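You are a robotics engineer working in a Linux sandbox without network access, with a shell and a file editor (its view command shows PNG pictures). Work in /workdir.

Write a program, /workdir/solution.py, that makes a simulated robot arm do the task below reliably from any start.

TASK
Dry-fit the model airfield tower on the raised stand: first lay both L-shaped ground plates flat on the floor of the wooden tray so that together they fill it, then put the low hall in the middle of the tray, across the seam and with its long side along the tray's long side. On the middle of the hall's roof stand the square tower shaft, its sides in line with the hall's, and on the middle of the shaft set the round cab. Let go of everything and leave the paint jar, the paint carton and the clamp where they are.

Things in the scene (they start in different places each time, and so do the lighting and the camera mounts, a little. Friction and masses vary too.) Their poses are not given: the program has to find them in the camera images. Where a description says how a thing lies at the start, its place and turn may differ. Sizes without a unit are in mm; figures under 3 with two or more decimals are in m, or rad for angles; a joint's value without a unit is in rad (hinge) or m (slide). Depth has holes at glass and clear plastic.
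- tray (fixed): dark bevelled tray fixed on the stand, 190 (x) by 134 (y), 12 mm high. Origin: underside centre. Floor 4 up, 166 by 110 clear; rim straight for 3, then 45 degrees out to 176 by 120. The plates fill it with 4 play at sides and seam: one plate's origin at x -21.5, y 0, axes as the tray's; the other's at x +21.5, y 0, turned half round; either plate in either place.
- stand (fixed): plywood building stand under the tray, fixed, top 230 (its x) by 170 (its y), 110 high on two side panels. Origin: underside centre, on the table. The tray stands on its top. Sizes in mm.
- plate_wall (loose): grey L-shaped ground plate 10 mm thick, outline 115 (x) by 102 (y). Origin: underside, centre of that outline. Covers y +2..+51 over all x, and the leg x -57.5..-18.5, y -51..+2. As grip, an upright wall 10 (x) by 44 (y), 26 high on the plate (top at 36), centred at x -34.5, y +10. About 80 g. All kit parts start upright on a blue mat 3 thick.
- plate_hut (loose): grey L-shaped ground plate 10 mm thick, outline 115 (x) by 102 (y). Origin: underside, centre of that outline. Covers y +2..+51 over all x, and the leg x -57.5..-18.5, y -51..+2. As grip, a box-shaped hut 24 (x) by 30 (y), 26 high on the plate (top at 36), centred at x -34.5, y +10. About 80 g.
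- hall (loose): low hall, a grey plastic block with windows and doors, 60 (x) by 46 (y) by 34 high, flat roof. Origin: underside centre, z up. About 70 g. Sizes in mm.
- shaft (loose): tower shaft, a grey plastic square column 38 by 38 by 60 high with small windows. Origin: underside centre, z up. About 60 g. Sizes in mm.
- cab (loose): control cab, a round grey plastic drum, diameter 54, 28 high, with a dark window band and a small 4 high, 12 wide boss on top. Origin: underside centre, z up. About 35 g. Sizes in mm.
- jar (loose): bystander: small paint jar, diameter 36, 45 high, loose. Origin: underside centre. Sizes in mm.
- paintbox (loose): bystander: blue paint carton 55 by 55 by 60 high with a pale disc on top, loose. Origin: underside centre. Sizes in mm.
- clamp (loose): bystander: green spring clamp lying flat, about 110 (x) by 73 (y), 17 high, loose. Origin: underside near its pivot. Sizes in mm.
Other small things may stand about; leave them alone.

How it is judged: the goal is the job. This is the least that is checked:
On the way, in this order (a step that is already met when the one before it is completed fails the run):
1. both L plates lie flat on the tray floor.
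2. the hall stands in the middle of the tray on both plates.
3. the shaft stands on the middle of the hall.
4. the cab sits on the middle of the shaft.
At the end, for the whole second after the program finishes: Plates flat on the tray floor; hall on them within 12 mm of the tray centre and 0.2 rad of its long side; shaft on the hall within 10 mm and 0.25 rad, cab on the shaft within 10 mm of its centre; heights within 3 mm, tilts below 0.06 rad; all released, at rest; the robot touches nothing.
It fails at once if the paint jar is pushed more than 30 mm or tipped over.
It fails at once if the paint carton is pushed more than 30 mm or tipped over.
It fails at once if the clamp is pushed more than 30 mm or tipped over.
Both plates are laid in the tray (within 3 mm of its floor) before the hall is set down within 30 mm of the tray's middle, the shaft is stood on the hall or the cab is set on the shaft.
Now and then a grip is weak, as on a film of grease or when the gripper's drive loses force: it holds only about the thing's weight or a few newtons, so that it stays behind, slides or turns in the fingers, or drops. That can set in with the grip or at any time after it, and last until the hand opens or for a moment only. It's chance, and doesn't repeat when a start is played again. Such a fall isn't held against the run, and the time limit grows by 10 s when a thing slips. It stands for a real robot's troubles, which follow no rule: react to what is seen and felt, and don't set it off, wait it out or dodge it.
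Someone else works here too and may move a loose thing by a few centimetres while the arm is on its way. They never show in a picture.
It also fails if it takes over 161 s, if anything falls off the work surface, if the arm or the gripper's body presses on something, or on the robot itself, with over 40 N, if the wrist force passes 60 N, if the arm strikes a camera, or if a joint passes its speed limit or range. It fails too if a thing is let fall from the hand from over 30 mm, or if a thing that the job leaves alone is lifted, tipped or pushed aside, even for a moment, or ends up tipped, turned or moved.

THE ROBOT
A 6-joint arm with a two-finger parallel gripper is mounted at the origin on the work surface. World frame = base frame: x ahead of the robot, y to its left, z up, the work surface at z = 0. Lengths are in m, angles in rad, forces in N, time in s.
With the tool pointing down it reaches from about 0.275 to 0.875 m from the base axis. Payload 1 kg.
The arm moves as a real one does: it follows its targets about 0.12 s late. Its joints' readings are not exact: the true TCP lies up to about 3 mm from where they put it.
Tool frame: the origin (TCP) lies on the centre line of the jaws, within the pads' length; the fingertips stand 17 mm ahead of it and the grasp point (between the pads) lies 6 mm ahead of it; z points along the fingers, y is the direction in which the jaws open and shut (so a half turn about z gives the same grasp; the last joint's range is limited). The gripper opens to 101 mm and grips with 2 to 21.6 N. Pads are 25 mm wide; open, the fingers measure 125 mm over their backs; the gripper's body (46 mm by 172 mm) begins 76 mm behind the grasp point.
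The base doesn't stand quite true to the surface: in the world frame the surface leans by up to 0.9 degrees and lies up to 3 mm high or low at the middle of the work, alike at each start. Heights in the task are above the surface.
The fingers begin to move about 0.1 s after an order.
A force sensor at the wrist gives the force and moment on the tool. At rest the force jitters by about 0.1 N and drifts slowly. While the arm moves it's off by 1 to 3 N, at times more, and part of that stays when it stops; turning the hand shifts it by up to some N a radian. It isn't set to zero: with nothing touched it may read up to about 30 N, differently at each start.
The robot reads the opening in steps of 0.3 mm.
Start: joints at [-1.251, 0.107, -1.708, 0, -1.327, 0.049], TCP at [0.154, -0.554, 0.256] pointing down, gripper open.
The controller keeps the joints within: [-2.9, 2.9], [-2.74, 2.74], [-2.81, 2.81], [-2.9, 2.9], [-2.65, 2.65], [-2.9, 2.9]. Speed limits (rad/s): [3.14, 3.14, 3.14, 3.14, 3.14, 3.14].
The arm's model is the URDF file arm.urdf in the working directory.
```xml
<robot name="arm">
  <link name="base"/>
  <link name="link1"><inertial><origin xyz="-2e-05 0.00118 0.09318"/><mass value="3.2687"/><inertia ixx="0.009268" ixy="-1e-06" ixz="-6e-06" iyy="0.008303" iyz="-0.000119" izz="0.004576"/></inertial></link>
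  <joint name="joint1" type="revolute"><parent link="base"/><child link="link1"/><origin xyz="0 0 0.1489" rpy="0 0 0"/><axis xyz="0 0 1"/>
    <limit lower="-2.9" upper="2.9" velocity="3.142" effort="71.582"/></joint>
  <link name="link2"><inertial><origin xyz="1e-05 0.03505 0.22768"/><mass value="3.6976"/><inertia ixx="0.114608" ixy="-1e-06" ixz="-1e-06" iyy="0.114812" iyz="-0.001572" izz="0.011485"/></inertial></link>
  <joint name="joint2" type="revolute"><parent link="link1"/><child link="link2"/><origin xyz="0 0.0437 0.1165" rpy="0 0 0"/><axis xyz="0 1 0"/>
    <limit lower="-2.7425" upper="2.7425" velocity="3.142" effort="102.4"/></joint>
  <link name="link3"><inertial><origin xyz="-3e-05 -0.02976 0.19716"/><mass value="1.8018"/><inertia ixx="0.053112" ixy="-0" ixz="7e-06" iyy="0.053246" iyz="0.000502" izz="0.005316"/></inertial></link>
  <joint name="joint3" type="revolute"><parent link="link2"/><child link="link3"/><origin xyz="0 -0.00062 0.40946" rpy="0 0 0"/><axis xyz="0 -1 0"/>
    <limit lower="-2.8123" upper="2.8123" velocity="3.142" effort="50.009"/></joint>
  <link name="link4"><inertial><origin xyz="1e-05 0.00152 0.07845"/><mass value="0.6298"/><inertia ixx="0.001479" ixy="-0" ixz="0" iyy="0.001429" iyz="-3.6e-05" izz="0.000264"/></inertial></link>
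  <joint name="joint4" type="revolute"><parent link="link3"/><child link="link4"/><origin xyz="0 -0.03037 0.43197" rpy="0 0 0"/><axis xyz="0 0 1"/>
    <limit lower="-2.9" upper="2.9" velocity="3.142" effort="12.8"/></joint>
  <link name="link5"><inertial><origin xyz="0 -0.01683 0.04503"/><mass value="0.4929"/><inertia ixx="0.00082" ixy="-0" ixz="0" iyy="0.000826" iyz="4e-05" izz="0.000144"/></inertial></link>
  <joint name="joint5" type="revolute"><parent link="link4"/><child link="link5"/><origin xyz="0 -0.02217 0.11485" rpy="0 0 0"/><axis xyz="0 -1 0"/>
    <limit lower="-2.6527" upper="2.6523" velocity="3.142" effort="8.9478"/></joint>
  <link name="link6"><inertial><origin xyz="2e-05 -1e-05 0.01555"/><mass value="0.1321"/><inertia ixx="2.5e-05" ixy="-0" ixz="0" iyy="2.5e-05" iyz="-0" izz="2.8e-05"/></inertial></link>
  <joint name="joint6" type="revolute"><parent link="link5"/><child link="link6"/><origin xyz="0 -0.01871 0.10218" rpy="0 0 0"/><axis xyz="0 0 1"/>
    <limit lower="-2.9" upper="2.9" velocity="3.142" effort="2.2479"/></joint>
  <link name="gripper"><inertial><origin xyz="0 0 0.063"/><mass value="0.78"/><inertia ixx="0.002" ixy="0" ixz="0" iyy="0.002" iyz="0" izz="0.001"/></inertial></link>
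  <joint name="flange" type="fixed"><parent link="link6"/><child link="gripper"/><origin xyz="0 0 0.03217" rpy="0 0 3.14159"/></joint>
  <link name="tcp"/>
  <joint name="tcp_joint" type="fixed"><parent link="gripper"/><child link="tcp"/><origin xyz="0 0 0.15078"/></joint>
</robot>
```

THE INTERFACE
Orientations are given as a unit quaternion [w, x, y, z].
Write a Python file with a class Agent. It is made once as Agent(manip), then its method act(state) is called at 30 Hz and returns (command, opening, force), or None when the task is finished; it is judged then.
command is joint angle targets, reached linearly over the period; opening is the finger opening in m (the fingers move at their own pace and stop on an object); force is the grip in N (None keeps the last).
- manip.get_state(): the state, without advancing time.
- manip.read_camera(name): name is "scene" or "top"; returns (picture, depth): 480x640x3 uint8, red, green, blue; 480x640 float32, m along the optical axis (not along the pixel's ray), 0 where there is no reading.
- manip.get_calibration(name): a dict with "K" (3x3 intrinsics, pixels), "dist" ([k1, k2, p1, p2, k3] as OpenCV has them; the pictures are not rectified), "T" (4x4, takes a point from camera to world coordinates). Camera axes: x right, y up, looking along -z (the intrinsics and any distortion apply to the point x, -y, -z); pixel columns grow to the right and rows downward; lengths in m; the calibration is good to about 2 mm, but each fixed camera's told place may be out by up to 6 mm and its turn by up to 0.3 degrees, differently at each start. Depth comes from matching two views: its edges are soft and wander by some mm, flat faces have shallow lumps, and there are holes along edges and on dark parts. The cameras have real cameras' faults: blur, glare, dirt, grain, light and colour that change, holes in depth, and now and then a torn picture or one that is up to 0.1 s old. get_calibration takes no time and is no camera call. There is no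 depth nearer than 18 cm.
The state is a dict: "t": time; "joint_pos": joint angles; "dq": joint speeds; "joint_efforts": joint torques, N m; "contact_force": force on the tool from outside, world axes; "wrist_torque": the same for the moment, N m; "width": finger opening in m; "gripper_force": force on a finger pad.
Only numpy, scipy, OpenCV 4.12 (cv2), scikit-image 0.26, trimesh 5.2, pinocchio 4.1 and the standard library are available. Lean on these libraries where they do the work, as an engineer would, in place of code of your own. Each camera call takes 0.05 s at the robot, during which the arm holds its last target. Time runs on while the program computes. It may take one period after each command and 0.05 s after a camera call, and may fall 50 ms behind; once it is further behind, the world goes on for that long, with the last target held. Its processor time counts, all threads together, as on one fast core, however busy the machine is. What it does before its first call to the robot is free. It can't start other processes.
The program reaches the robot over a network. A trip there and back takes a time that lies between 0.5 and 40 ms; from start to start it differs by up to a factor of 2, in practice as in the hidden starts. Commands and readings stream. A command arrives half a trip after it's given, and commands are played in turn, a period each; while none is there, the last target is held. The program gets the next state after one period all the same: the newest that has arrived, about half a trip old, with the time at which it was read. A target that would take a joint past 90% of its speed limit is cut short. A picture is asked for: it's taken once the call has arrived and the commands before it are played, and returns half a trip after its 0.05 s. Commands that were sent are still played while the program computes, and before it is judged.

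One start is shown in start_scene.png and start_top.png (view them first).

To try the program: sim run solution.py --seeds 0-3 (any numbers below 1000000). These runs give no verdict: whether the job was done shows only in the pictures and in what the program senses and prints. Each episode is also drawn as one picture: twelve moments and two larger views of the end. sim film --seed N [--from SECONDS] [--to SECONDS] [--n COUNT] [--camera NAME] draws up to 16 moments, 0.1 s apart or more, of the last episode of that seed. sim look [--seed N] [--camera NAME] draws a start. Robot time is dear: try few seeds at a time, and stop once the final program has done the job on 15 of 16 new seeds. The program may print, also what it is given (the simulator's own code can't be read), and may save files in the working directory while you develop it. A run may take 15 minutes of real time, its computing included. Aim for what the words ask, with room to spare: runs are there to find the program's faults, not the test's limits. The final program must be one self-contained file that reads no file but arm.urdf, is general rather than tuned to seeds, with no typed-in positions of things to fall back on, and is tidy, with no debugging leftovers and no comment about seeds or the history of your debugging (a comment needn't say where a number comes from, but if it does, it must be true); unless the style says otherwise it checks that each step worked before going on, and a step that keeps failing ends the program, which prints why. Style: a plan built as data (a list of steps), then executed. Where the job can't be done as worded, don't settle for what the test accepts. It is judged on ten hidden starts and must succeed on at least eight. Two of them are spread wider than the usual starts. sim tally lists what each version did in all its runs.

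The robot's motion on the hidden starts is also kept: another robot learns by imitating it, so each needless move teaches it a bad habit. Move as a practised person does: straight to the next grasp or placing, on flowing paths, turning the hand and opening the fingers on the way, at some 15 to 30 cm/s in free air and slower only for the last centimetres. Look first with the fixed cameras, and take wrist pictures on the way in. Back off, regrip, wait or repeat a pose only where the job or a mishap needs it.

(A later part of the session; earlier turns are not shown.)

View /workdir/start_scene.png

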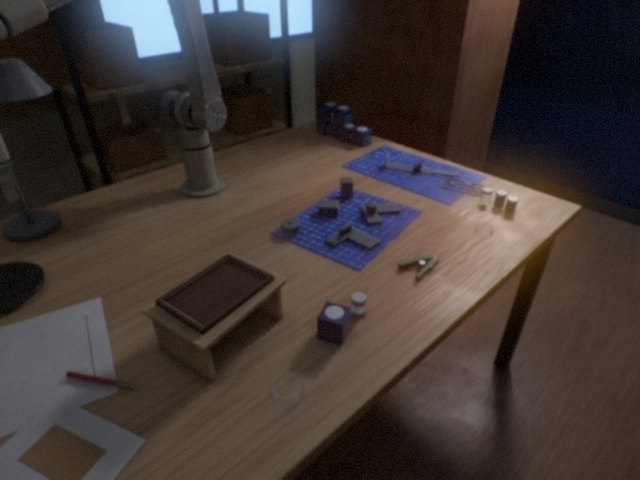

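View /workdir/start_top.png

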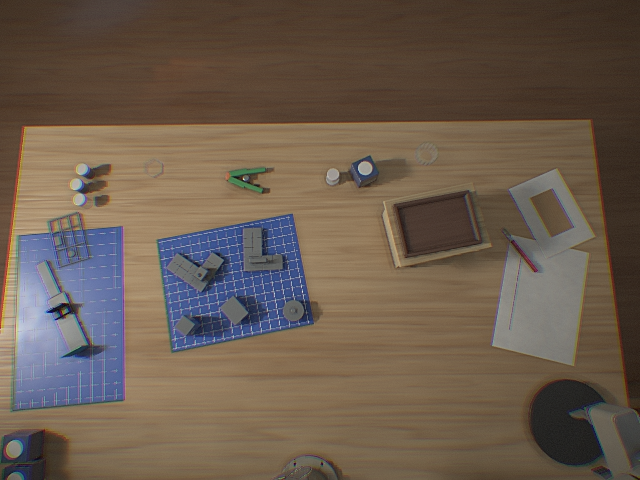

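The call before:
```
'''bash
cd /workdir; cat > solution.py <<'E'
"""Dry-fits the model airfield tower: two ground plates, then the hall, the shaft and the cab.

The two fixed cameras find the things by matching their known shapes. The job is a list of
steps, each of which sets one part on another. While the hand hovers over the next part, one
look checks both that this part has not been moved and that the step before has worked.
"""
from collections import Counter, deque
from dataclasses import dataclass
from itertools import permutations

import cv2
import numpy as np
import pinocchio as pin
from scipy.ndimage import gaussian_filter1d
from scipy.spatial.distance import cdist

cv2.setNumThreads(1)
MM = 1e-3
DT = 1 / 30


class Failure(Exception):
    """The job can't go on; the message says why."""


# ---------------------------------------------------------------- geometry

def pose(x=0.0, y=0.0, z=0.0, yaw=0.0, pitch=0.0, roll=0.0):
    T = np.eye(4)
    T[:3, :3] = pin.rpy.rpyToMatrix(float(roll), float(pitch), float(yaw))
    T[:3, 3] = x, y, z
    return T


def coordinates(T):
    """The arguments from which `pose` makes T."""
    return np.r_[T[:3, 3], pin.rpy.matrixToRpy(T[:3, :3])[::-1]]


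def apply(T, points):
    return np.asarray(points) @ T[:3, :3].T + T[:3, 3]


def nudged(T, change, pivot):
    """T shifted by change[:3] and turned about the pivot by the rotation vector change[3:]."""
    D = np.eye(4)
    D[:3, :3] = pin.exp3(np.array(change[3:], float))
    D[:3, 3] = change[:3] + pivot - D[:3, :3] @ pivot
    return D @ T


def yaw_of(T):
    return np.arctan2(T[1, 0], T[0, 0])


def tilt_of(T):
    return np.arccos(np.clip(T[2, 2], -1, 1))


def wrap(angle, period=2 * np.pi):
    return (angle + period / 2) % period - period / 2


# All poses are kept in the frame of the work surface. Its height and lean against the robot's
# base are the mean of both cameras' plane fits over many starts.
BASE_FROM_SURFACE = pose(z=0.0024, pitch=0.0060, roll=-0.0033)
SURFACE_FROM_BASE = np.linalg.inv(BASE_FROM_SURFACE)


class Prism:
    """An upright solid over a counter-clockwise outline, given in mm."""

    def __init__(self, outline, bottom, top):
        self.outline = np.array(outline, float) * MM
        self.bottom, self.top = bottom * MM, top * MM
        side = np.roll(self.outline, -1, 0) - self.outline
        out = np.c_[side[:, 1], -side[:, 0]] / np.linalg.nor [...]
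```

        around = (cv2.dilate(height, disc(7)) == 0) & (cv2.dilate(height, disc(9)) > 0)
        index = tuple(np.array(spread(on) + spread(around)).T)
        self.heights = height[index].astype(np.float32)
        self.tolerance = np.float32(np.where(self.heights > 0, 6 * MM, max(6 * MM, np.median(height[on]) / 2)))
        offsets = np.c_[xy[index] - anchor, np.zeros(2 * spots)]
        count = max(1, round(period * np.linalg.norm(offsets, axis=1).max() / (8 * MM)))
        turns = [pose(yaw=yaw) for yaw in np.linspace(0, period, count, endpoint=False)]
        self.poses = [turn @ pose(*-anchor) @ rest for turn in turns]
        self.cells = np.round([apply(turn, offsets)[:, :2] / CELL for turn in turns]).astype(int)

    def search(self, heights, lowest, highest, count):
        """The best (score, pose) pairs on a height grid, for an underside between two heights."""
        floor = cv2.medianBlur(np.nan_to_num(heights), 3) - np.float32(self.top)
        cells = np.argwhere((floor > lowest) & (floor < highest))
        cells = cells[cells.sum(1) % 2 == 0]
        if not len(cells):
            return []
        floor = floor[tuple(cells.T)]
        reach = abs(self.cells).max()
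        padded = np.pad(heights, reach, constant_values=np.nan)
        stride = (padded.shape[1], 1)
        rise = padded.ravel()[((cells + reach) @ stride)[:, None, None] + self.cells @ stride] - floor[:, None, None]
        error = np.where(self.heights > 0, abs(rise - self.heights), rise)
        score = np.nan_to_num(np.clip(1.3 - error / self.tolerance, 0, 1), nan=0.5).mean(2)
        turn, score = score.argmax(1), score.max(1)
        found = []
        while len(found) < count and score.max() > 0.5:
            i = score.argmax()
            found.append((score[i], pose(*centres_of(cells[i]), floor[i]) @ self.poses[turn[i]]))
            score[abs(cells - cells[i]).max(1) < 10] = 0
        return found


class DepthPatch:
    """The heights that one view shows around a thing, to be compared with those of its model."""

    def __init__(self, view, solids, T, scenery):
        window = view.camera.window(apply(T, corners_of(solids)), 7)
        self.eye, self.solids = view.camera.eye, solids
        self.height, self.valid = view.points(window)[..., 2], view.valid[window]
        fine = cv2.resize(view.camera.rays[window], None, fx=2, fy=2)
        self.fine_shape = fine.shape[:2]
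        self.rays = np.ascontiguousarray(fine.reshape(-1, 3).T)
        nearby = [body for body in scenery if np.linalg.norm(body[1][:2, 3] - T[:2, 3]) < 0.35]
        self.behind = np.minimum(cast(nearby, self.eye, self.rays), np.float32(MAT - self.eye[2]) / self.rays[2])

    def render(self, T):
        t = self.behind if T is None else np.minimum(self.behind, cast([(self.solids, T)], self.eye, self.rays))
        height = (np.float32(self.eye[2]) + t * self.rays[2]).reshape(self.fine_shape)
        height = cv2.resize(height, self.height.shape[::-1], interpolation=cv2.INTER_AREA)
        return cv2.GaussianBlur(height, (0, 0), DEPTH_BLUR)

    def tally(self, T):
        """Pixels that should show the thing, those that do, and those beside it that are too high."""
        model = self.render(T)
        rise = model - self.render(None)
        slack = 5 * MM + 0.5 * cv2.morphologyEx(model, cv2.MORPH_GRADIENT, disc(1))
        on = rise > 6 * MM
        beside = (cv2.dilate(on.astype(np.uint8), disc(2)) > 0) & ~on
        error = self.height - model
        fits = (abs(error) < slack) & (error > -0.6 * rise)
        return [(mask & self.valid).sum() for mask in (on, on & fits, beside & (error > slack))]


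@dataclass
class Fit:
    pose: np.ndarray
    score: float            # about 1 where the thing is, about 0 where it is not
    pixels: int
    cost: float

    @property
    def visible(self):
        return self.pixels > 80

    @property
    def good(self):
        return self.visible and self.score > 0.72


def fit_depth(views, name, T, scenery, axes=SHIFT, rounds=6):
    """Refines a thing's pose by rendering its depth and comparing."""
    solids = THINGS[name].solids
    patches = [DepthPatch(view, solids, T, scenery) for view in views]
    corners = corners_of(solids)
    steps = np.diag(1.3 * MM * np.r_[np.ones(3), np.full(3, 2 / np.ptp(corners, axis=0).max())])[list(axes)]

    def residual(T):
        return np.concatenate([(p.render(T) - p.height)[p.valid] for p in patches]) / (4 * MM)

    r = residual(T)
    for _ in range(rounds):
        pivot = apply(T, corners.mean(0))
        J = np.array([residual(nudged(T, step, pivot)) - r for step in steps])
        weighted = J / (1 + (r / 2) ** 2)
        move = -np.linalg.solve(weighted @ J.T + 2 * np.eye(len(steps)), weighted @ r)
        T = nudged(T, 1.3 * move @ steps, pivot)
        r = residual(T)
        if abs(move).max() < 0.3:
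            break
    shown, fitting, excess = np.sum([p.tally(T) for p in patches], axis=0)
    return Fit(T, (fitting - excess) / max(shown, 1), shown, np.log1p((r / 2) ** 2).sum() / max(len(r), 1))


def outline_stretches(outline, T, eye):
    """Short stretches (N x 5 x 3) of an outline as seen from `eye`, with their normals and weights."""
    stretches, normals, weights = [], [], []
    for a, b, normal in zip(outline.outline, np.roll(outline.outline, -1, 0), outline.normals):
        length = np.linalg.norm(b - a)
        count = max(1, round(length / (12 * MM)))
        end = min(2.5 * MM / length, 0.1)
        line = a + np.linspace(end, 1 - end, 5 * count)[:, None] * (b - a)
        normal = T[:3, :3] @ normal
        side_shows = normal @ (eye - apply(T, [*a, 0])) > 0
        for z, weight in [(outline.bottom, 0.7), (outline.top, 0.3)] if side_shows else [(outline.top, 1.0)]:
            stretches.append(apply(T, np.c_[line, np.full(len(line), z)]).reshape(count, 5, 3))
            normals += [normal] * count
            weights += [weight] * count
    return np.concatenate(stretches), np.array(normals), np.array(weights)


def fit_edges(view, name, T, shift, turn, scenery=(), dark=False):
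    """Shifts and turns a pose, within limits, until its outline lies on the picture's edges.

    `dark` marks a thing that is darker than its ground. Returns the pose and the information
    matrix of its (x, y), counted in supporting stretches of outline.
    """
    camera = view.camera
    stretches, normals, weights = outline_stretches(THINGS[name].outline, T, camera.eye)
    probes = (stretches[:, [0, 4], None] + np.array([[-2], [2]]) * MM * normals[:, None, None]).reshape(-1, 3)
    u, v = np.clip(camera.project(probes).round().astype(int), 0, (639, 479)).T
    covered = view.hidden[v, u] | (cast(scenery, camera.eye, np.float32(probes - camera.eye).T) < 0.998)
    free = ~covered.reshape(-1, 4).any(1)
    if free.sum() < 3:
        return T, np.zeros((2, 2))
    stretches, normals, weights = stretches[free], normals[free], weights[free]

    pivot = T[:3, 3]
    lever = np.linalg.norm(THINGS[name].outline.outline, axis=1).max()
    J = np.c_[normals[:, :2], np.cross(stretches.mean(1) - pivot, normals)[:, 2] / lever]
    span, step = np.array([shift, shift, turn * lever]), 0.25 * MM
    half = int((1.5 * shift + span[2]) / step) + 20
    start = camera.project(stretches.reshape(-1, 3))
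    outward = camera.project((stretches + step * normals[:, None]).reshape(-1, 3)) - start
    spots = start[:, None] + np.arange(-half, half + 1)[:, None] * outward[:, None]
    profile = cv2.remap(view.colour, spots.astype(np.float32), None, cv2.INTER_CUBIC)
    profile = np.sqrt(np.clip(profile.reshape(len(J), 5, -1, 3).mean(1), 1, None))
    slope = gaussian_filter1d(profile, 1.2 * MM / step, axis=1, order=1) * MM / step
    strength = np.maximum(slope[..., 1], 0) if dark else np.sqrt(slope ** 2 @ [0.25, 0.5, 0.25])
    strength /= strength.max(1, keepdims=True) + 0.2

    def support(moves):
        return strength[np.arange(len(J)), np.clip(np.round(moves @ J.T / step).astype(int) + half, 0, 2 * half)]

    best, pitch = np.zeros(3), max(1.0 * MM, shift / 12)
    for _ in range(3):
        axes = [np.arange(-round(s / pitch), round(s / pitch) + 1) * pitch for s in span]
        moves = best + np.stack(np.meshgrid(*axes), -1).reshape(-1, 3)
        best = moves[(support(moves) @ weights - 0.3 * ((moves / shift) ** 2).sum(1)).argmax()]
        span, pitch = np.minimum(span, 1.5 * pitch), pitch / 2.5
    backing = weights * np.clip(2 * support(best), 0, 1)
    return nudged(T, [best[0], best[1], 0, 0, 0, best[2] / lever], pivot), (J[:, :2].T * backing) @ J[:, :2]


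class World:
    """Where the things are, in the top camera's frame, and the looks that keep this up to date."""

    def __init__(self):
        self.templates = {name: [Template(part.solids, part.period)]
                          + [Template(part.solids, np.pi, rest) for rest in part.tumbles]
                          for name, part in PARTS.items()}
        self.poses = {}

    def bodies(self, *without):
        return [(THINGS[name].solids, T) for name, T in self.poses.items() if name not in without]

    def terrain(self, *without):
        return np.maximum(self.clutter, model_heights(self.bodies(*without)))

    def survey(self, manip):
        """Finds everything. Returns the likely offset of the top camera's frame from the robot's."""
        self.manip = manip
        self.cameras = {name: Camera(manip.get_calibration(name)) for name in ("top", "scene")}
        for _ in range(3):
            top, scene = self.look(shots=(3, 1))
            for view in (top, scene):
                view.camera.level(view.depth)
            heights = seen_heights([top])
            self.poses = {}
            self.find_tray(top, heights)
            self.find_kit(top, heights)
            missing = THINGS.keys() - self.poses.keys()
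            if not missing:
                break
        else:
            raise Failure(f"can't find: {', '.join(sorted(missing))}")
        known = cv2.dilate(model_heights(self.bodies()), disc(4)) > 0
        self.clutter = cv2.medianBlur(np.where(known, 0, np.nan_to_num(heights)), 3)
        return self.register(scene)

    def look(self, robot=(), shots=(1, 1)):
        frames = {name: [self.manip.read_camera(name) for _ in range(count)]
                  for name, count in zip(self.cameras, shots)}
        return [View(camera, frames[name], robot) for name, camera in self.cameras.items()]

    def find_tray(self, top, heights):
        raised = cv2.morphologyEx((heights > 0.09).astype(np.uint8), cv2.MORPH_CLOSE, disc(2))
        raised = cv2.morphologyEx(raised, cv2.MORPH_OPEN, disc(2))
        for contour in cv2.findContours(raised, cv2.RETR_EXTERNAL, cv2.CHAIN_APPROX_SIMPLE)[0]:
            (j, i), (a, b), angle = cv2.minAreaRect(contour)
            if abs(max(a, b) * CELL - 0.230) + abs(min(a, b) * CELL - 0.170) > 0.05:
                continue
            stand = pose(*centres_of((i, j)), 0, (np.pi / 2 if a > b else 0) - np.radians(angle))
            tray = fit_edges(top, "tray", stand @ pose(z=STAND_TOP), 26 * MM, 0.16, dark=True)[0]
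            stand = fit_depth([top], "stand", stand, [(THINGS["tray"].solids, tray)], rounds=3).pose
            # Shadows beside the rim can pass for its edge, so depth decides which edges are meant.
            tray = fit_depth([top], "tray", tray, [(THINGS["stand"].solids, stand)], rounds=8).pose
            self.poses.update(stand=stand, tray=fit_edges(top, "tray", tray, 2.5 * MM, 0.025, dark=True)[0])

    def find_kit(self, top, heights):
        def candidates(name):
            found = self.templates[name][0].search(heights, -6 * MM, 10 * MM, 3)
            return [pose(*T[:2, 3], MAT, yaw_of(T)) for score, T in found if score > found[0][0] - 0.1]

        def fit(name, T):
            return fit_depth([top], name, T, self.bodies())

        for name in ("hall", "shaft", "cab"):
            fits = [f for f in (fit(name, T) for T in candidates(name)) if f.good]
            if fits:
                self.poses[name] = max(fits, key=lambda f: f.score).pose
        fits = [[fit(name, T) for name in PLATES] for T in candidates("plate_hut")]
        pairs = [(a[0], b[1]) for a, b in permutations(fits, 2) if a[0].good and b[1].good]
        if pairs:
            self.poses.update(zip(PLATES, (f.pose for f in min(pairs, key=lambda p: p[0].cost + p[1].cost))))
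        for name in PARTS.keys() & self.poses.keys():
            self.poses[name] = self.sharpen(top, name, self.poses[name])

    def sharpen(self, top, name, T):
        lever = np.linalg.norm(THINGS[name].outline.outline, axis=1).max()
        sharp, information = fit_edges(top, name, T, 3.5 * MM, 4.5 * MM / lever, self.bodies(name))
        return sharp if np.linalg.eigvalsh(information)[0] > 2.5 else T

    def register(self, scene):
        """Shifts and turns the scene camera until it sees the things where the top camera does."""
        fits = {name: fit_depth([scene], name, T, self.bodies(name, "tray"), rounds=8)
                for name, T in self.poses.items() if name in PARTS}
        fits["stand"] = fit_depth([scene], "stand", self.poses["stand"], self.bodies("stand"), rounds=6)
        names = [name for name, fit in fits.items() if fit.good]
        if not names:
            return np.zeros(2)
        seen = np.array([fits[name].pose[:2, 3] for name in names])
        error = np.array([self.poses[name][:2, 3] for name in names]) - seen
        weights = [2 if name == "stand" else 1 for name in names]
        middle, shift = np.average(seen, 0, weights), np.average(error, 0, weights)
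        sideways = (seen - middle) @ [[0, 1], [-1, 0]]
        turn = (sideways * (error - shift)).sum() / ((sideways ** 2).sum() + 0.1)
        scene.camera.mount(nudged(scene.camera.T, [*shift, 0, 0, 0, turn], np.r_[middle, 0]))
        return 0.4 * shift

    def update(self, views, name, disturbed=False):
        """Follows a part from its last pose, or searches for it. Returns whether its pose is known."""
        last, scenery = self.poses[name], self.bodies(name)
        if not disturbed:
            fit = fit_depth(views, name, last, scenery, rounds=1)
            if not fit.visible or (fit.score > 0.8 and self.gap(name, fit.pose, last) < 3 * MM):
                return True
        fit = fit_depth(views, name, last, scenery, FREE if name in PLATES else SHIFT_AND_HEIGHT)
        if not (fit.good and fit.score > 0.85):
            found = self.search(views, name)
            fit = found if found and found.score > fit.score - 0.02 else fit
        if not fit.good:
            return False
        T = fit.pose
        if tilt_of(T) < (0.04 if name in PLATES else 0.12):
            centre = corners_of(PARTS[name].solids).mean(0)
            T = pose(*apply(T, centre), yaw_of(T)) @ pose(*-centre)
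            T = self.sharpen(views[0], name, T)
        self.poses[name] = T
        return True

    def search(self, views, name):
        """Looks for a part, upright or tipped, among all that the other things don't explain."""
        terrain = self.terrain(name)
        heights = seen_heights(views)
        heights[heights < cv2.dilate(terrain, disc(1)) + 6 * MM] = 0
        found = [match for template in self.templates[name]
                 for match in template.search(heights, np.maximum(terrain - 25 * MM, -8 * MM), terrain + 30 * MM, 2)]
        fits = []
        for _, T in sorted(found, key=lambda match: -match[0])[:3]:
            fit = fit_depth(views, name, T, self.bodies(name), FREE, rounds=10)
            under = model_heights([(PARTS[name].solids, fit.pose)]) > 0
            lowest = apply(fit.pose, corners_of(PARTS[name].solids))[:, 2].min()
            if fit.good and under.any() and terrain[under].min() - 8 * MM < lowest < terrain[under].max() + 10 * MM:
                fits.append(fit)
                if fit.score > 0.9:
                    break
        best = max(fits, key=lambda fit: fit.score, default=None)
        if best and name not in PLATES and tilt_of(best.pose) > 1.1:
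            best.pose = self.head_first(name, best.pose)
        return best

    def head_first(self, name, T):
        """A tipped block's two ends look alike; its top is taken to point away from where it fell."""
        middle = pose(z=PARTS[name].outline.top / 2)
        if T[:2, 2] @ ((T @ middle)[:2, 3] - self.poses[name][:2, 3]) > 0:
            return T
        upward = np.eye(3)[abs(T[2, :2]).argmax()]
        return nudged(T, np.r_[0, 0, 0, np.pi * T[:3, :3] @ upward], (T @ middle)[:3, 3])

    @staticmethod
    def gap(name, A, B):
        corners = corners_of(THINGS[name].solids)
        return np.linalg.norm(apply(A, corners) - apply(B, corners), axis=1).max()


# ---------------------------------------------------------------- moving

# A hand place is the vector (x, y, z, yaw, pitch, roll) of the hand's frame.
TRAVEL_SPEED, RISE_SPEED, NEAR_SPEED, TOUCH_SPEED, TURN_SPEED = 0.26, 0.18, 0.08, 0.016, 1.4
GRIP_FORCE = 21.0
JOINT_MARGIN = 0.1
BUMP_FORCE = 15.0


class Stroke:
    """A displacement with smooth speed ramps. Strokes that overlap in time add up to a flowing path."""

    def __init__(self, delta, speed, ramp=0.35, start=0.0):
        self.delta, self.start = np.array(delta, float), start
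        span = max(np.linalg.norm(self.delta[:3]) / speed, abs(self.delta[3:]).max() / TURN_SPEED)
        self.ramp = max(min(ramp, np.sqrt(span * ramp)), DT)
        self.span = max(span, self.ramp)

    @property
    def end(self):
        return self.start + self.span + self.ramp

    def following(self, other):
        """Makes this stroke speed up while the other one slows down."""
        self.start = max(other.end - (self.ramp + other.ramp) / 2, other.start)
        return self

    def at(self, t):
        def run_up(t):
            u = np.clip(t / self.ramp, 0, 1)
            return self.ramp * (u - np.sin(np.pi * u) / np.pi) / 2 + np.maximum(t - self.ramp, 0)

        t = np.asarray(t) - self.start
        return np.multiply.outer((run_up(t) - run_up(t - self.span)) / self.span, self.delta)


def vertical(dz, speed, ramp=0.35):
    return Stroke([0, 0, dz, 0, 0, 0], speed, ramp)


def arch(start, goal, terrain, solids_at, margin):
    """Strokes (lift, rise, across, down) that keep the moved solids `margin` above the terrain.

    `solids_at` is a list of (solids, pose in the hand's frame). The strokes overlap as far as
    the terrain lets them, and the path stays low until it has to rise.
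    """
    pooled = cv2.dilate(terrain, np.ones((3, 3)))[::3, ::3]
    cells = np.argwhere(pooled > 8 * MM)
    spots, tops = centres_of(3 * cells), pooled[tuple(cells.T)]
    across = Stroke((goal - start) * [1, 1, 0, 1, 1, 1], TRAVEL_SPEED, 0.5)
    t = np.arange(0, across.end + DT, DT)
    moved = across.at(t)
    distance = cdist(start[:2] + moved[:, :2], spots)
    needed = np.full(len(t), -np.inf)
    for solids, T in solids_at:
        corners = np.vstack([apply(pose(0, 0, 0, *end[3:]) @ T, corners_of(solids)) for end in (start, goal)])
        radius = np.linalg.norm(corners[:, :2], axis=1).max() + 12 * MM
        ground = np.where(distance < radius, tops, MAT).max(1, initial=MAT)
        needed = np.maximum(needed, ground + margin - corners[:, 2].min())
    gone, to_go = (np.linalg.norm(d * [1, 1, 0, 0.07, 0.07, 0.07], axis=1) for d in (moved, across.delta - moved))
    needed[np.minimum(gone, to_go) < 2 * MM] = -np.inf

    top = max(start[2], goal[2], needed.max() + 5 * MM)
    low = np.clip(needed[gone < 0.08].max() + 5 * MM, start[2], top)
    low = low if top - low > 0.04 else top
    lift, down = vertical(low - start[2], RISE_SPEED), vertical(goal[2] - top, RISE_SPEED)
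    rise = vertical(top - low, RISE_SPEED).following(lift)

    def grazes(*strokes):
        return (start[2] + sum(s.at(t + across.start)[:, 2] for s in strokes) < needed).any()

    while across.start < rise.end and grazes(lift, rise):
        across.start += DT
    while top > low and rise.end < across.end:
        rise.start += DT
        if grazes(lift, rise):
            rise.start -= DT
            break
    down.start = max(across.end - down.end, down.following(rise).start)
    while down.start < across.end and grazes(lift, rise, down):
        down.start += DT
    return [lift, rise, across, down]


class Arm:
    """Streams hand places as joint targets. Its moves are generators that yield a command a period."""

    def __init__(self):
        self.model = pin.buildModelFromUrdf("arm.urdf")
        self.data = self.model.createData()
        self.tcp = self.model.getFrameId("tcp")
        self.forces = deque(maxlen=18)
        self.offset = np.zeros(3)       # of the top camera's frame from the robot's

    def sense(self, state):
        self.state = state
        self.forces.append(state["contact_force"])

    def start(self):
        self.q, self.opening = np.array(self.state["joint_pos"]), self.state["width"]
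        self.place = coordinates(self.measured())

    def shift_frame(self, xy):
        self.offset[:2] += xy
        self.place = self.place + np.r_[xy, np.zeros(4)]

    def measured(self):
        pin.framesForwardKinematics(self.model, self.data, np.array(self.state["joint_pos"]))
        tcp = self.data.oMf[self.tcp].homogeneous
        return pose(*self.offset) @ SURFACE_FROM_BASE @ tcp @ np.linalg.inv(HAND_TO_TCP)

    def bodies(self):
        return [(fingers(self.state["width"]) + HAND_BODY, self.measured())]

    def resting_force(self):
        """The force sensor's reading of a moment ago, against which a new contact shows."""
        return np.median(list(self.forces)[:12], axis=0)

    def solve(self, place, q):
        """Joint angles near q for a hand place, and whether the arm can take them."""
        goal = pin.SE3(BASE_FROM_SURFACE @ pose(*-self.offset) @ pose(*place) @ HAND_TO_TCP)
        for _ in range(30):
            pin.framesForwardKinematics(self.model, self.data, q)
            error = pin.log6(self.data.oMf[self.tcp].actInv(goal)).vector
            if np.linalg.norm(error) < 1e-5:
                return q, (abs(q) < self.model.upperPositionLimit - JOINT_MARGIN).all()
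            J = pin.computeFrameJacobian(self.model, self.data, q, self.tcp)
            step = J.T @ np.linalg.solve(J @ J.T + 1e-5 * np.eye(6), error)
            q = q + step / max(1, abs(step).max() / 0.4)
        return q, False

    def can_pass(self, places):
        """Whether the arm can go through the places in turn, its wrist kept bent."""
        q = self.q
        for a, b in zip([self.place, *places], places):
            for place in np.linspace(a, b, 5)[1:]:
                q, reached = self.solve(place, q)
                if not reached or abs(q[4]) < 0.25:
                    return False
        return True

    def command(self):
        limit = self.model.upperPositionLimit - JOINT_MARGIN / 3
        self.q = np.clip(self.solve(self.place, self.q)[0], -limit, limit)
        return self.q, self.opening, GRIP_FORCE

    def hold(self, seconds, until=lambda: False):
        for _ in range(round(seconds / DT)):
            yield self.command()
            if until():
                return

    def follow(self, strokes, watch=lambda t: None):
        """Plays the strokes. If `watch` names an event on the way, stops and returns it."""
        origin, end = self.place, max(s.end for s in strokes)
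        t, rate, event = 0.0, 1.0, None
        while t < end and rate > 0:
            t += rate * DT
            self.place = origin + sum(s.at(t) for s in strokes)
            yield self.command()
            if np.linalg.norm(self.state["contact_force"] - self.resting_force()) > BUMP_FORCE:
                event = "bump"
            event = event or watch(t)
            if event:
                rate = 0 if event in ("touch", "bump") else rate - 0.2
        return event

    def descend(self, strokes, guard_from, force, watch=lambda t: None):
        """Like `follow`, but from a time on it also stops with "touch" on an upward force."""
        rest = self.resting_force()[2]

        def guard(t):
            nonlocal rest
            if t < guard_from + 0.2:
                rest = self.resting_force()[2]
            return "touch" if t > guard_from and self.state["contact_force"][2] - rest > force else watch(t)

        return (yield from self.follow(strokes, guard))

    def ease_off(self):
        """Takes the target back to where the hand is, so that it stops pressing."""
        back = coordinates(self.measured())[:3] - self.place[:3]
        yield from self.follow([Stroke([*back, 0, 0, 0], NEAR_SPEED, 0.1)])


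# ---------------------------------------------------------------- the job

@dataclass(frozen=True)
class Step:
    """Set `part` on `base`, at `seat` in the base's frame, to within `near` (m) and `aligned` (rad)."""
    part: str
    base: str
    seat: np.ndarray
    near: float
    aligned: float


@dataclass(frozen=True)
class Grasp:
    grip: np.ndarray        # the hand's pose on the part
    width: float
    opening: float
    pick: np.ndarray        # hand places
    put: np.ndarray


def build_plan(poses, hand):
    """The steps of the job, the plates in the order and places that need the least travel and turning."""
    seats = [pose(-21.5 * MM, 0, TRAY_FLOOR), pose(21.5 * MM, 0, TRAY_FLOOR, np.pi)]

    def effort(layout):
        turns = sum(abs(wrap(yaw_of(poses["tray"] @ seat) - yaw_of(poses[name]))) for name, seat in layout)
        first, second = (poses[name][:2, 3] for name, _ in layout)
        return 0.2 * turns + np.linalg.norm(first - hand[:2]) + np.linalg.norm(second - poses["tray"][:2, 3])

    layout = min((list(zip(names, order)) for names in permutations(PLATES) for order in permutations(seats)),
                 key=effort)
    return [Step(name, "tray", seat, 6 * MM, 0.08) for name, seat in layout] + [
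        Step("hall", "tray", pose(z=TRAY_FLOOR + 10 * MM), 8 * MM, 0.14),
        Step("shaft", "hall", pose(z=34 * MM), 7 * MM, 0.2),
        Step("cab", "shaft", pose(z=60 * MM), 7 * MM, np.pi),
    ]


class Agent:
    TRIES = 6
    HOVER = 25 * MM         # above a part before picking it, and above its seat before setting it down
    OVERRUN = 4.5 * MM      # how far below its seat a part is pushed in search of contact

    def __init__(self, manip):
        self.manip, self.world, self.arm = manip, World(), Arm()
        self.offset_spread = (2.5 * MM) ** 2 * np.eye(2)
        self.disturbed = set()      # parts let go of since they were last seen
        self.commands = self.run()

    def act(self, state):
        self.arm.sense(state)
        try:
            return next(self.commands, None)
        except Failure as failure:
            print(f"Stopped: {failure}")
            return None

    def run(self):
        self.arm.start()
        self.arm.shift_frame(self.world.survey(self.manip))
        self.home = self.arm.place
        self.plan = build_plan(self.world.poses, self.arm.place)
        yield from self.execute(self.plan)
        print("The tower stands.")

    def execute(self, plan):
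        done, setbacks, trouble = 0, Counter(), None
        while True:
            # After a mishap the hand looks from where it is, before it makes for anything.
            if not trouble:
                yield from self.approach(plan[done]) if done < len(plan) else self.withdraw()
            yield from self.inspect([step.part for step in plan[max(done - 1, 0):]])
            if done and not self.is_met(plan[done - 1]):
                done -= 1
                trouble = "it does not sit where it should"
            elif done == len(plan):
                return
            elif trouble:
                done += self.is_met(plan[done])
                trouble = None
            else:
                trouble = yield from self.transfer(plan[done])
                done += not trouble
                if not trouble:
                    continue
            if trouble:
                part = plan[done].part
                setbacks[part] += 1
                print(f"{part}: {trouble}")
                if setbacks[part] == self.TRIES:
                    raise Failure(f"{self.TRIES} tries with the {part} have failed, the last because {trouble}")

    # Goals and checks

    def goal(self, step):
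        poses = self.world.poses
        base = poses[step.base]
        if step.part not in PLATES:
            return pose(*base[:3, 3], yaw_of(base)) @ step.seat
        # The rim is bevelled and the seam is not, so the seam gets the larger share of the play.
        other = next(s for s in self.plan if s.part in PLATES and s is not step)
        taken = (np.linalg.inv(base @ other.seat) @ poses[other.part])[:2, 3] * (-1, 1) if self.is_met(other) else 0
        outward = np.clip((3 * MM - taken) / 2, 0, 3.5 * MM)
        return base @ step.seat @ pose(*outward * np.array([-1, 1]))

    def is_met(self, step):
        error = np.linalg.inv(self.world.poses[step.base] @ step.seat) @ self.world.poses[step.part]
        return bool(np.linalg.norm(error[:2, 3]) < step.near and abs(error[2, 3]) < 3.5 * MM
                    and abs(wrap(yaw_of(error), PARTS[step.part].period)) < step.aligned and tilt_of(error) < 0.04)

    def inspect(self, names):
        """Brings the parts' poses up to date, getting the arm out of the way if one can't be found."""
        for attempt in range(3):
            views = self.world.look(self.arm.bodies(), shots=(1 + attempt,) * 2)
            names = [name for name in sorted(names, key=lambda name: name not in self.disturbed)
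                     if not self.world.update(views, name, name in self.disturbed)]
            self.disturbed &= set(names)
            if not names:
                return
            if attempt == 1:
                yield from self.travel(self.home, self.arm.opening)
        raise Failure(f"can't find the {names[0]} in a pose in which it can be gripped")

    # Grasping

    def choose_grasp(self, step):
        """The grasp that fits between the neighbours, here and at the seat, with the least turning."""
        part, here, goal = PARTS[step.part], self.world.poses[step.part], self.goal(step)
        terrain = self.world.terrain(step.part)
        turns = [pose(yaw=yaw) for yaw in np.arange(0, 2 * np.pi - 0.01, part.period)]
        options = []
        for grip, width in part.grips:
            slant = tilt_of(here @ grip)
            if slant > 1.0 or (tilt_of(grip) > 0 and tilt_of(here) < 0.6):
                continue
            pick = coordinates(here @ grip)
            puts = np.array([coordinates(goal @ turn @ grip) for turn in turns])
            for pick_yaw in self.yaws_for(pick):
                for put in puts:
                    for put_yaw in self.yaws_for(put):
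                        cost = (abs(pick_yaw - self.arm.place[3]) + 1.2 * abs(put_yaw - pick_yaw)
                                + 10 * abs(pick[5]) + 2 * slant + 100 * width)
                        ends = [np.r_[end[:3], yaw, end[4:]] for end, yaw in ((pick, pick_yaw), (put, put_yaw))]
                        options.append((cost, grip, width, *ends))
        options.sort(key=lambda option: option[0])
        for side_room in (14 * MM, 9 * MM, 5 * MM):
            for _, grip, width, pick, put in options[:60]:
                opening = width + 2 * side_room
                if (self.fits(pick, opening, terrain) and self.fits(put, width + 6 * MM, terrain)
                        and self.arm.can_pass([pick, put])):
                    return Grasp(grip, width, opening, pick, put)
        raise Failure(f"there is no way to grip the {step.part} where it lies")

    @staticmethod
    def yaws_for(place):
        """The values of a place's yaw that keep the last joint within its range."""
        bearing = np.arctan2(place[1], place[0])
        turn = wrap(place[3] - bearing)
        return [bearing + turn] if abs(turn) < 2.75 else []

    @staticmethod
    def fits(place, opening, terrain):
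        """Whether the hand at a place is clear of the terrain."""
        x, y = np.mgrid[-1:1:7j, 0:1:4j].reshape(2, -1)
        points = [np.c_[14 * MM * x, side * (opening / 2 + 16 * MM * y), np.full(x.size, z)]
                  for side in (-1, 1) for z in (-TIP, 0.03)]
        x, y = np.mgrid[-1:1:5j, -1:1:15j].reshape(2, -1)
        points = apply(pose(*place), np.vstack(points + [np.c_[26 * MM * x, 90 * MM * y, np.full(x.size, 0.072)]]))
        cells = np.clip(cells_of(points[:, :2]), 0, np.array(GRID) - 1)
        return (terrain[tuple(cells.T)] < points[:, 2] + 1 * MM).all()

    def path(self, goal, opening, *, carried=None, grasp=None):
        hand = [(fingers(max(opening, self.arm.state["width"])), np.eye(4)), (HAND_BODY[:1], np.eye(4))]
        if not carried:
            return arch(self.arm.place, goal, self.world.terrain(), hand, 12 * MM)
        load = (PARTS[carried].solids, np.linalg.inv(grasp.grip))
        return arch(self.arm.place, goal, self.world.terrain(carried), hand + [load], 22 * MM)

    def travel(self, goal, opening):
        """Moves the empty hand, setting the fingers once it is clear of what it has let go of."""
        strokes = self.path(goal, opening)

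        def set_fingers(t):
            if t > strokes[2].start:
                self.arm.opening = opening

        if (yield from self.arm.follow(strokes, set_fingers)):
            yield from self.arm.ease_off()
            yield from self.withdraw()

    def approach(self, step):
        grasp = self.choose_grasp(step)
        around = cv2.dilate(self.world.terrain(), np.ones((31, 31)))[tuple(cells_of(grasp.pick[:2]))]
        hover = grasp.pick.copy()
        hover[2] = around + self.HOVER + TIP
        yield from self.travel(hover, grasp.opening)

    def withdraw(self):
        yield from self.arm.follow([vertical(0.07, RISE_SPEED)])

    def transfer(self, step):
        """Picks a part and sets it on its seat. Returns what went wrong, if anything did."""
        arm, grasp = self.arm, self.choose_grasp(step)
        arm.opening = grasp.opening
        strokes = self.path(grasp.pick + [0, 0, 10 * MM, 0, 0, 0], grasp.opening)
        strokes.append(vertical(-10 * MM, NEAR_SPEED, 0.3).following(strokes[3]))
        if (yield from arm.descend(strokes, strokes[3].start, 7.0)):
            yield from self.back_off(step, grasp)
            return "the fingers met something on the way down"
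        for _ in range(self.TRIES):
            if not (yield from self.close(grasp)):
                yield from self.back_off(step, grasp)
                return "the fingers did not close on it"
            event = yield from self.carry(step, grasp)
            if event != "weak":
                break
            print(f"{step.part}: the grip is weak, gripping again")
            event = yield from self.put_back(grasp)
            if event:
                break
        else:
            yield from self.back_off(step, grasp)
            return "the grip stays weak"
        if event == "bump":
            yield from arm.ease_off()
            raise Failure(f"the {step.part} met something unseen on the way")
        if event == "lost":
            yield from self.after_loss(step, grasp)
            return "it slipped out of the fingers"
        yield from self.release(grasp)
        self.world.poses[step.part] = self.goal(step)
        self.disturbed.add(step.part)
        return None

    def close(self, grasp):
        arm = self.arm
        arm.opening = 0.0
        yield from arm.hold(1.2, lambda: self.has_lost(grasp) or (
            arm.state["gripper_force"] > 2 and arm.state["width"] < grasp.width + 1.5 * MM))
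        return abs(arm.state["width"] - grasp.width) < 3 * MM

    def has_lost(self, grasp):
        return self.arm.state["width"] < grasp.width - min(grasp.width / 2, 10 * MM)

    def release(self, grasp):
        arm = self.arm
        arm.opening = grasp.width + 16 * MM
        yield from arm.ease_off()
        yield from arm.hold(0.8, lambda: arm.state["width"] > grasp.width + 7 * MM)

    def carry(self, step, grasp):
        """Lifts the part, takes it over and lowers it until it touches. Returns an event that cut this short."""
        arm = self.arm
        strokes = self.path(grasp.put + [0, 0, self.HOVER, 0, 0, 0], grasp.width, carried=step.part, grasp=grasp)
        self.slipped = False

        def watch(t):
            if self.has_lost(grasp):
                self.lost_at = arm.measured() @ np.linalg.inv(grasp.grip)
                return "lost"
            if arm.state["gripper_force"] < 0.75 * GRIP_FORCE and t > 0.1:
                self.slipped = True
                if np.linalg.norm(arm.place[:3] - grasp.pick[:3]) < 0.04:
                    return "weak"
            return None

        seat = grasp.put
        if step.part in PLATES:
            event = yield from arm.follow(strokes, watch)
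            if event:
                return event
            yield from arm.hold(0.17)
            if watch(0):
                return "lost"
            seat = self.aim_plate(step, grasp)
            strokes = [Stroke((seat - arm.place) * [1, 1, 0, 1, 0, 0], NEAR_SPEED, 0.25)]
            near = vertical(seat[2] + 3 * MM - arm.place[2], NEAR_SPEED, 0.3).following(strokes[0])
        else:
            near = vertical(3 * MM - self.HOVER, NEAR_SPEED, 0.3).following(strokes[3])
        creep = vertical(-3 * MM - self.OVERRUN, TOUCH_SPEED, 0.2).following(near)
        event = yield from arm.descend(strokes + [near, creep], near.start, 3.5, watch)
        return None if event == "touch" else event

    def aim_plate(self, step, grasp):
        """Sees how the held plate lies over the tray; returns the hand place that seats it."""
        arm, world, name = self.arm, self.world, step.part
        hand = arm.measured()
        expected = hand @ np.linalg.inv(grasp.grip)
        views, scenery = world.look(arm.bodies()), world.bodies(name)
        fit = fit_depth(views, name, expected, scenery, SHIFT_AND_HEIGHT)
        if not fit.good:
            fit = max(fit, fit_depth(views, name, expected @ pose(z=-10 * MM), scenery, FREE, 10),
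                      key=lambda fit: fit.score)
        if not fit.good:
            return grasp.put
        shift = fit.pose[:3, 3] - expected[:3, 3]
        slid = shift[2] < -2.5 * MM or tilt_of(fit.pose) > 0.05
        rough = fit.pose if slid else pose(*shift[:2]) @ expected
        sharp, information = fit_edges(views[0], name, rough, 4 * MM, 0, scenery)

        # A Kalman update of the camera's offset. The pads centre the plate between them, so an
        # offset shows in full, less the share by which it has shifted the grasp along the pads.
        by_edges, by_depth = information / (1.6 * MM) ** 2, np.eye(2) / (2.5 * MM) ** 2
        noise = np.linalg.inv(by_edges + by_depth)
        seen = noise @ (by_edges @ (sharp - expected)[:2, 3] + by_depth @ shift[:2])
        H = np.eye(2) - np.outer(hand[:2, 0], pose(*grasp.pick)[:2, 0])
        spread = H @ self.offset_spread @ H.T + ((6 if slid or self.slipped else 2) * MM) ** 2 * np.eye(2)
        inverse = np.linalg.inv(spread + noise)
        gain = self.offset_spread @ H.T @ inverse
        self.offset_spread = (np.eye(2) - gain @ H) @ self.offset_spread
        arm.shift_frame(gain @ seen)

        correction = self.goal(step)[:2, 3] - expected[:2, 3] - spread @ inverse @ seen
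        seat = grasp.put.copy()
        seat[:2] = hand[:2, 3] + gain @ seen + correction
        return seat

    # Mishaps

    def put_back(self, grasp):
        """Lowers a weakly held part to where it was picked and lets go. Returns "lost" if it fell first."""
        arm = self.arm
        event = yield from arm.descend([Stroke(grasp.pick - arm.place, NEAR_SPEED, 0.2)], 0, 4.0,
                                       lambda t: "lost" if self.has_lost(grasp) else None)
        if event == "lost":
            self.lost_at = pose(*grasp.pick) @ np.linalg.inv(grasp.grip)
            return event
        yield from arm.hold(0.1)
        yield from self.release(grasp)
        yield from arm.follow([Stroke(grasp.pick - arm.place, NEAR_SPEED, 0.2)])
        return None

    def back_off(self, step, grasp):
        arm = self.arm
        arm.opening = max(grasp.opening, min(arm.state["width"] + 10 * MM, 0.1))
        yield from arm.ease_off()
        yield from arm.hold(0.8, lambda: arm.state["width"] > arm.opening - 3 * MM)
        yield from self.withdraw()
        self.disturbed.add(step.part)

    def after_loss(self, step, grasp):
        """Gets the hand clear of a part that has slipped out of it, and guesses where that has landed."""
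        T = self.lost_at
        cell = np.clip(cells_of(T[:2, 3]), 0, np.array(GRID) - 1)
        ground = max(self.world.terrain(step.part)[tuple(cell)], MAT)
        self.world.poses[step.part] = pose(*T[:2, 3], ground, yaw_of(T))
        self.disturbed.add(step.part)
        room = ground + PARTS[step.part].solids[-1].top + self.HOVER + TIP - self.arm.place[2]
        self.arm.opening = grasp.opening
        yield from self.arm.follow([vertical(max(room, 0), RISE_SPEED)])
        yield from self.arm.hold(0.3)
E
cat > dev_tail.py <<'E'


# ======== dev logging ========
import pickle, time
FAULTS = {}
_A = Agent
def _f(a,k=1e3): return np.round(np.asarray(a)*k,1).tolist()
class Agent(_A):
    def __init__(s, m):
        s.log=[];s.n=0;s.id=None;s.m=m;s.pics=[];s.lastg=0
        super().__init__(m)
        W=s.world
        look0,upd0,sur0=W.look,W.update,W.survey
        def look(robot=(),shots=(1,1)):
            v=look0(robot,shots)
            s.pics.append((s.t(),[(x.colour.astype(np.uint8),x.depth) for x in v],s.arm.state,s.arm.offset.copy(),dict(W.poses)))
            return v
        def upd(views,name,disturbed=False):
            last=W.poses[name];t0=time.process_time();r=upd0(views,name,disturbed);dt=time.process_time()-t0
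            if W.poses[name] is not last or not r:
                d=np.linalg.inv(last)@W.poses[name]
                print(f'  {s.t()} upd {name} {"dist" if disturbed else "MOVED"} ok={r} d={_f(d[:3,3])} yaw {yaw_of(d):.3f} tilt {tilt_of(W.poses[name]):.3f} cpu {dt:.2f}')
            return r
        def sur(m):
            t0=time.process_time();r=sur0(m);print('  survey offset',_f(r),'cpu',round(time.process_time()-t0,2),'tray',_f(W.poses['tray'][:2,3]));return r
        W.look,W.update,W.survey=look,upd,sur
    def t(s): return round(s.arm.state['t'],2)
    def aim_plate(s,step,g):
        o=s.arm.offset.copy();r=super().aim_plate(step,g)
        print(f'  {s.t()} aim {step.part} corr {_f(r[:2]-g.put[:2]-(s.arm.offset-o)[:2])} offset {_f(s.arm.offset[:2])}');return r
    def carry(s,step,g):
        s.cur=(step.part,s.t())
        e=yield from super().carry(step,g)
        s.cur=None
        print(f'  {s.t()} carry {step.part} -> {e} dz {_f(s.arm.measured()[2,3]-g.put[2])} f {_f(s.arm.state["contact_force"]-s.arm.resting_force(),1)} slipped {s.slipped} turn {g.put[3]-g.pick[3]:.2f} w {g.width*1e3:.0f} op {g.opening*1e3:.0f} lean {g.pick[4]:.2f}')
        return e
    def act(s,st):
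        try: c=super().act(st)
        except Exception:
            import traceback;traceback.print_exc();c=None
        if c is not None:
            cur=getattr(s,'cur',None)
            if cur and cur[0] in FAULTS and st['t']-cur[1]>FAULTS[cur[0]]:
                del FAULTS[cur[0]];s.drop=6;print('  INJECT',cur[0],s.t())
            if getattr(s,'drop',0)>0:
                s.drop-=1;c=(c[0],min(st['width']+.004,.1) if s.drop>3 else 0.,c[2])
            s.log.append((st,c,s.arm.place.copy()))
            g=st['gripper_force']
            if cur and g<15<=s.lastg: print(f'  {s.t()} force fell {cur[0]} after {st["t"]-cur[1]:.2f}')
            s.lastg=g
        else:
            cal={k:s.m.get_calibration(k) for k in('top','scene')}
            n='%06d'%(abs(cal['top']['T'][0,3])*1e6);print('ID',n)
            pickle.dump((cal,{k:c.T for k,c in s.world.cameras.items()},s.log,s.world.poses,getattr(s.world,'clutter',None)),open(f'data/r{n}.pkl','wb'))
            for i,p in enumerate(s.pics): pickle.dump(p,open(f'data/r{n}_{i}.pkl','wb'))
        return c
E
cat > off.py <<'E'
from solution import *
import solution as S, pickle, time
def df(A,B): return np.r_[(A-B)[:3,3]*1e3,wrap(yaw_of(A)-yaw_of(B))*100].round(1)
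def draw(im,cam,solids,T,o,k,col=(0,0,255)):
    for s in solids:
        uv=cam.project(apply(T,s.corners[len(s.outline):]))
        cv2.polylines(im,[np.round(((uv-o+.5)*k-.5)*16).astype(np.int32)],True,col,1,cv2.LINE_AA,4)
class M:
    def __init__(s,d):s.d=d;s.i=0
    def get_calibration(s,c):return s.d[c+'_cal']
    def read_camera(s,c):s.i+=1;return s.d[c][s.i%len(s.d[c])]
E
cat > t5.py <<'E'
from off import *
W=World();ims=[]
for i in range(16):
    d=pickle.load(open(f'data/s{i}.pkl','rb'));m=M(d);t0=time.process_time()
    o=W.survey(m);t1=time.process_time()
    v=W.look();t2=time.process_time()
    P=dict(W.poses);ok=[W.update(v,n) and W.poses[n] is P[n] for n in PARTS];t3=time.process_time()
    print(i,(o*1e3).round(1),np.round([t1-t0,t2-t1,t3-t2],2),all(ok),[round(float(fit_depth([x],n,P[n],W.bodies(n),rounds=0).score),2) for x in v for n in PARTS],df(fit_depth([v[0]],'tray',P['tray'],W.bodies('tray')).pose,P['tray']))
    cam=v[0].camera;T=P['tray']
    c=cam.project([T[:3,3]])[0].astype(int)-(60,50)
    im=cv2.resize(v[0].colour[c[1]:c[1]+100,c[0]:c[0]+120,::-1].astype(np.uint8),None,fx=4,fy=4,interpolation=cv2.INTER_CUBIC)
    draw(im,cam,[THINGS['tray'].outline],T,c,4,(0,255,0));ims.append(im)
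    if i in(0,3):
        cal,log,pics=pickle.load(open(f'data/e{i}.pkl','rb'))
        A=Arm();A.offset[:2]=o
        for tag,st,fr in pics:
            A.sense(st);v=[View(W.cameras[c],[fr[c]],A.bodies()) for c in('top','scene')]
            n=tag.rsplit('_',1)[0]
            if tag.endswith('hover'):
                f=fit_depth(v,n,P[n],W.bodies(n),rounds=1);print('   ',tag,round(f.score,2),f.pixels,df(f.pose,P[n]),W.gap(n,f.pose,P[n]))
            if tag.endswith('held'):
                H=A.measured();ex=min((H@np.linalg.inv(pose(-.0345,.01,.026,y)) for y in(-np.pi/2,np.pi/2)),key=lambda e:np.linalg.norm((e-T)[:2,3]))
                f=fit_depth(v,n,ex,W.bodies(n),SHIFT_AND_HEIGHT);e,I=fit_edges(v[0],n,pose(*(f.pose-ex)[:2,3])@ex,.004,0,W.bodies(n))
                print('   ',tag,round(f.score,2),f.pixels,df(f.pose,ex),df(e,ex),np.diag(I).round(1))
                W.poses[n]=pose(z=-.025)@e
cv2.imwrite('b.png',np.vstack([np.hstack(ims[i:i+4]) for i in range(0,16,4)]))
E
OMP_NUM_THREADS=1 python t5.py
```

```text
Traceback (most recent call last):
  File "/workdir/t5.py", line 5, in <module>
    o=W.survey(m);t1=time.process_time()
  File "/workdir/solution.py", line 493, in survey
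    raise Failure(f"can't find: {', '.join(sorted(missing))}")
solution.Failure: can't find: plate_hut, plate_wall
```

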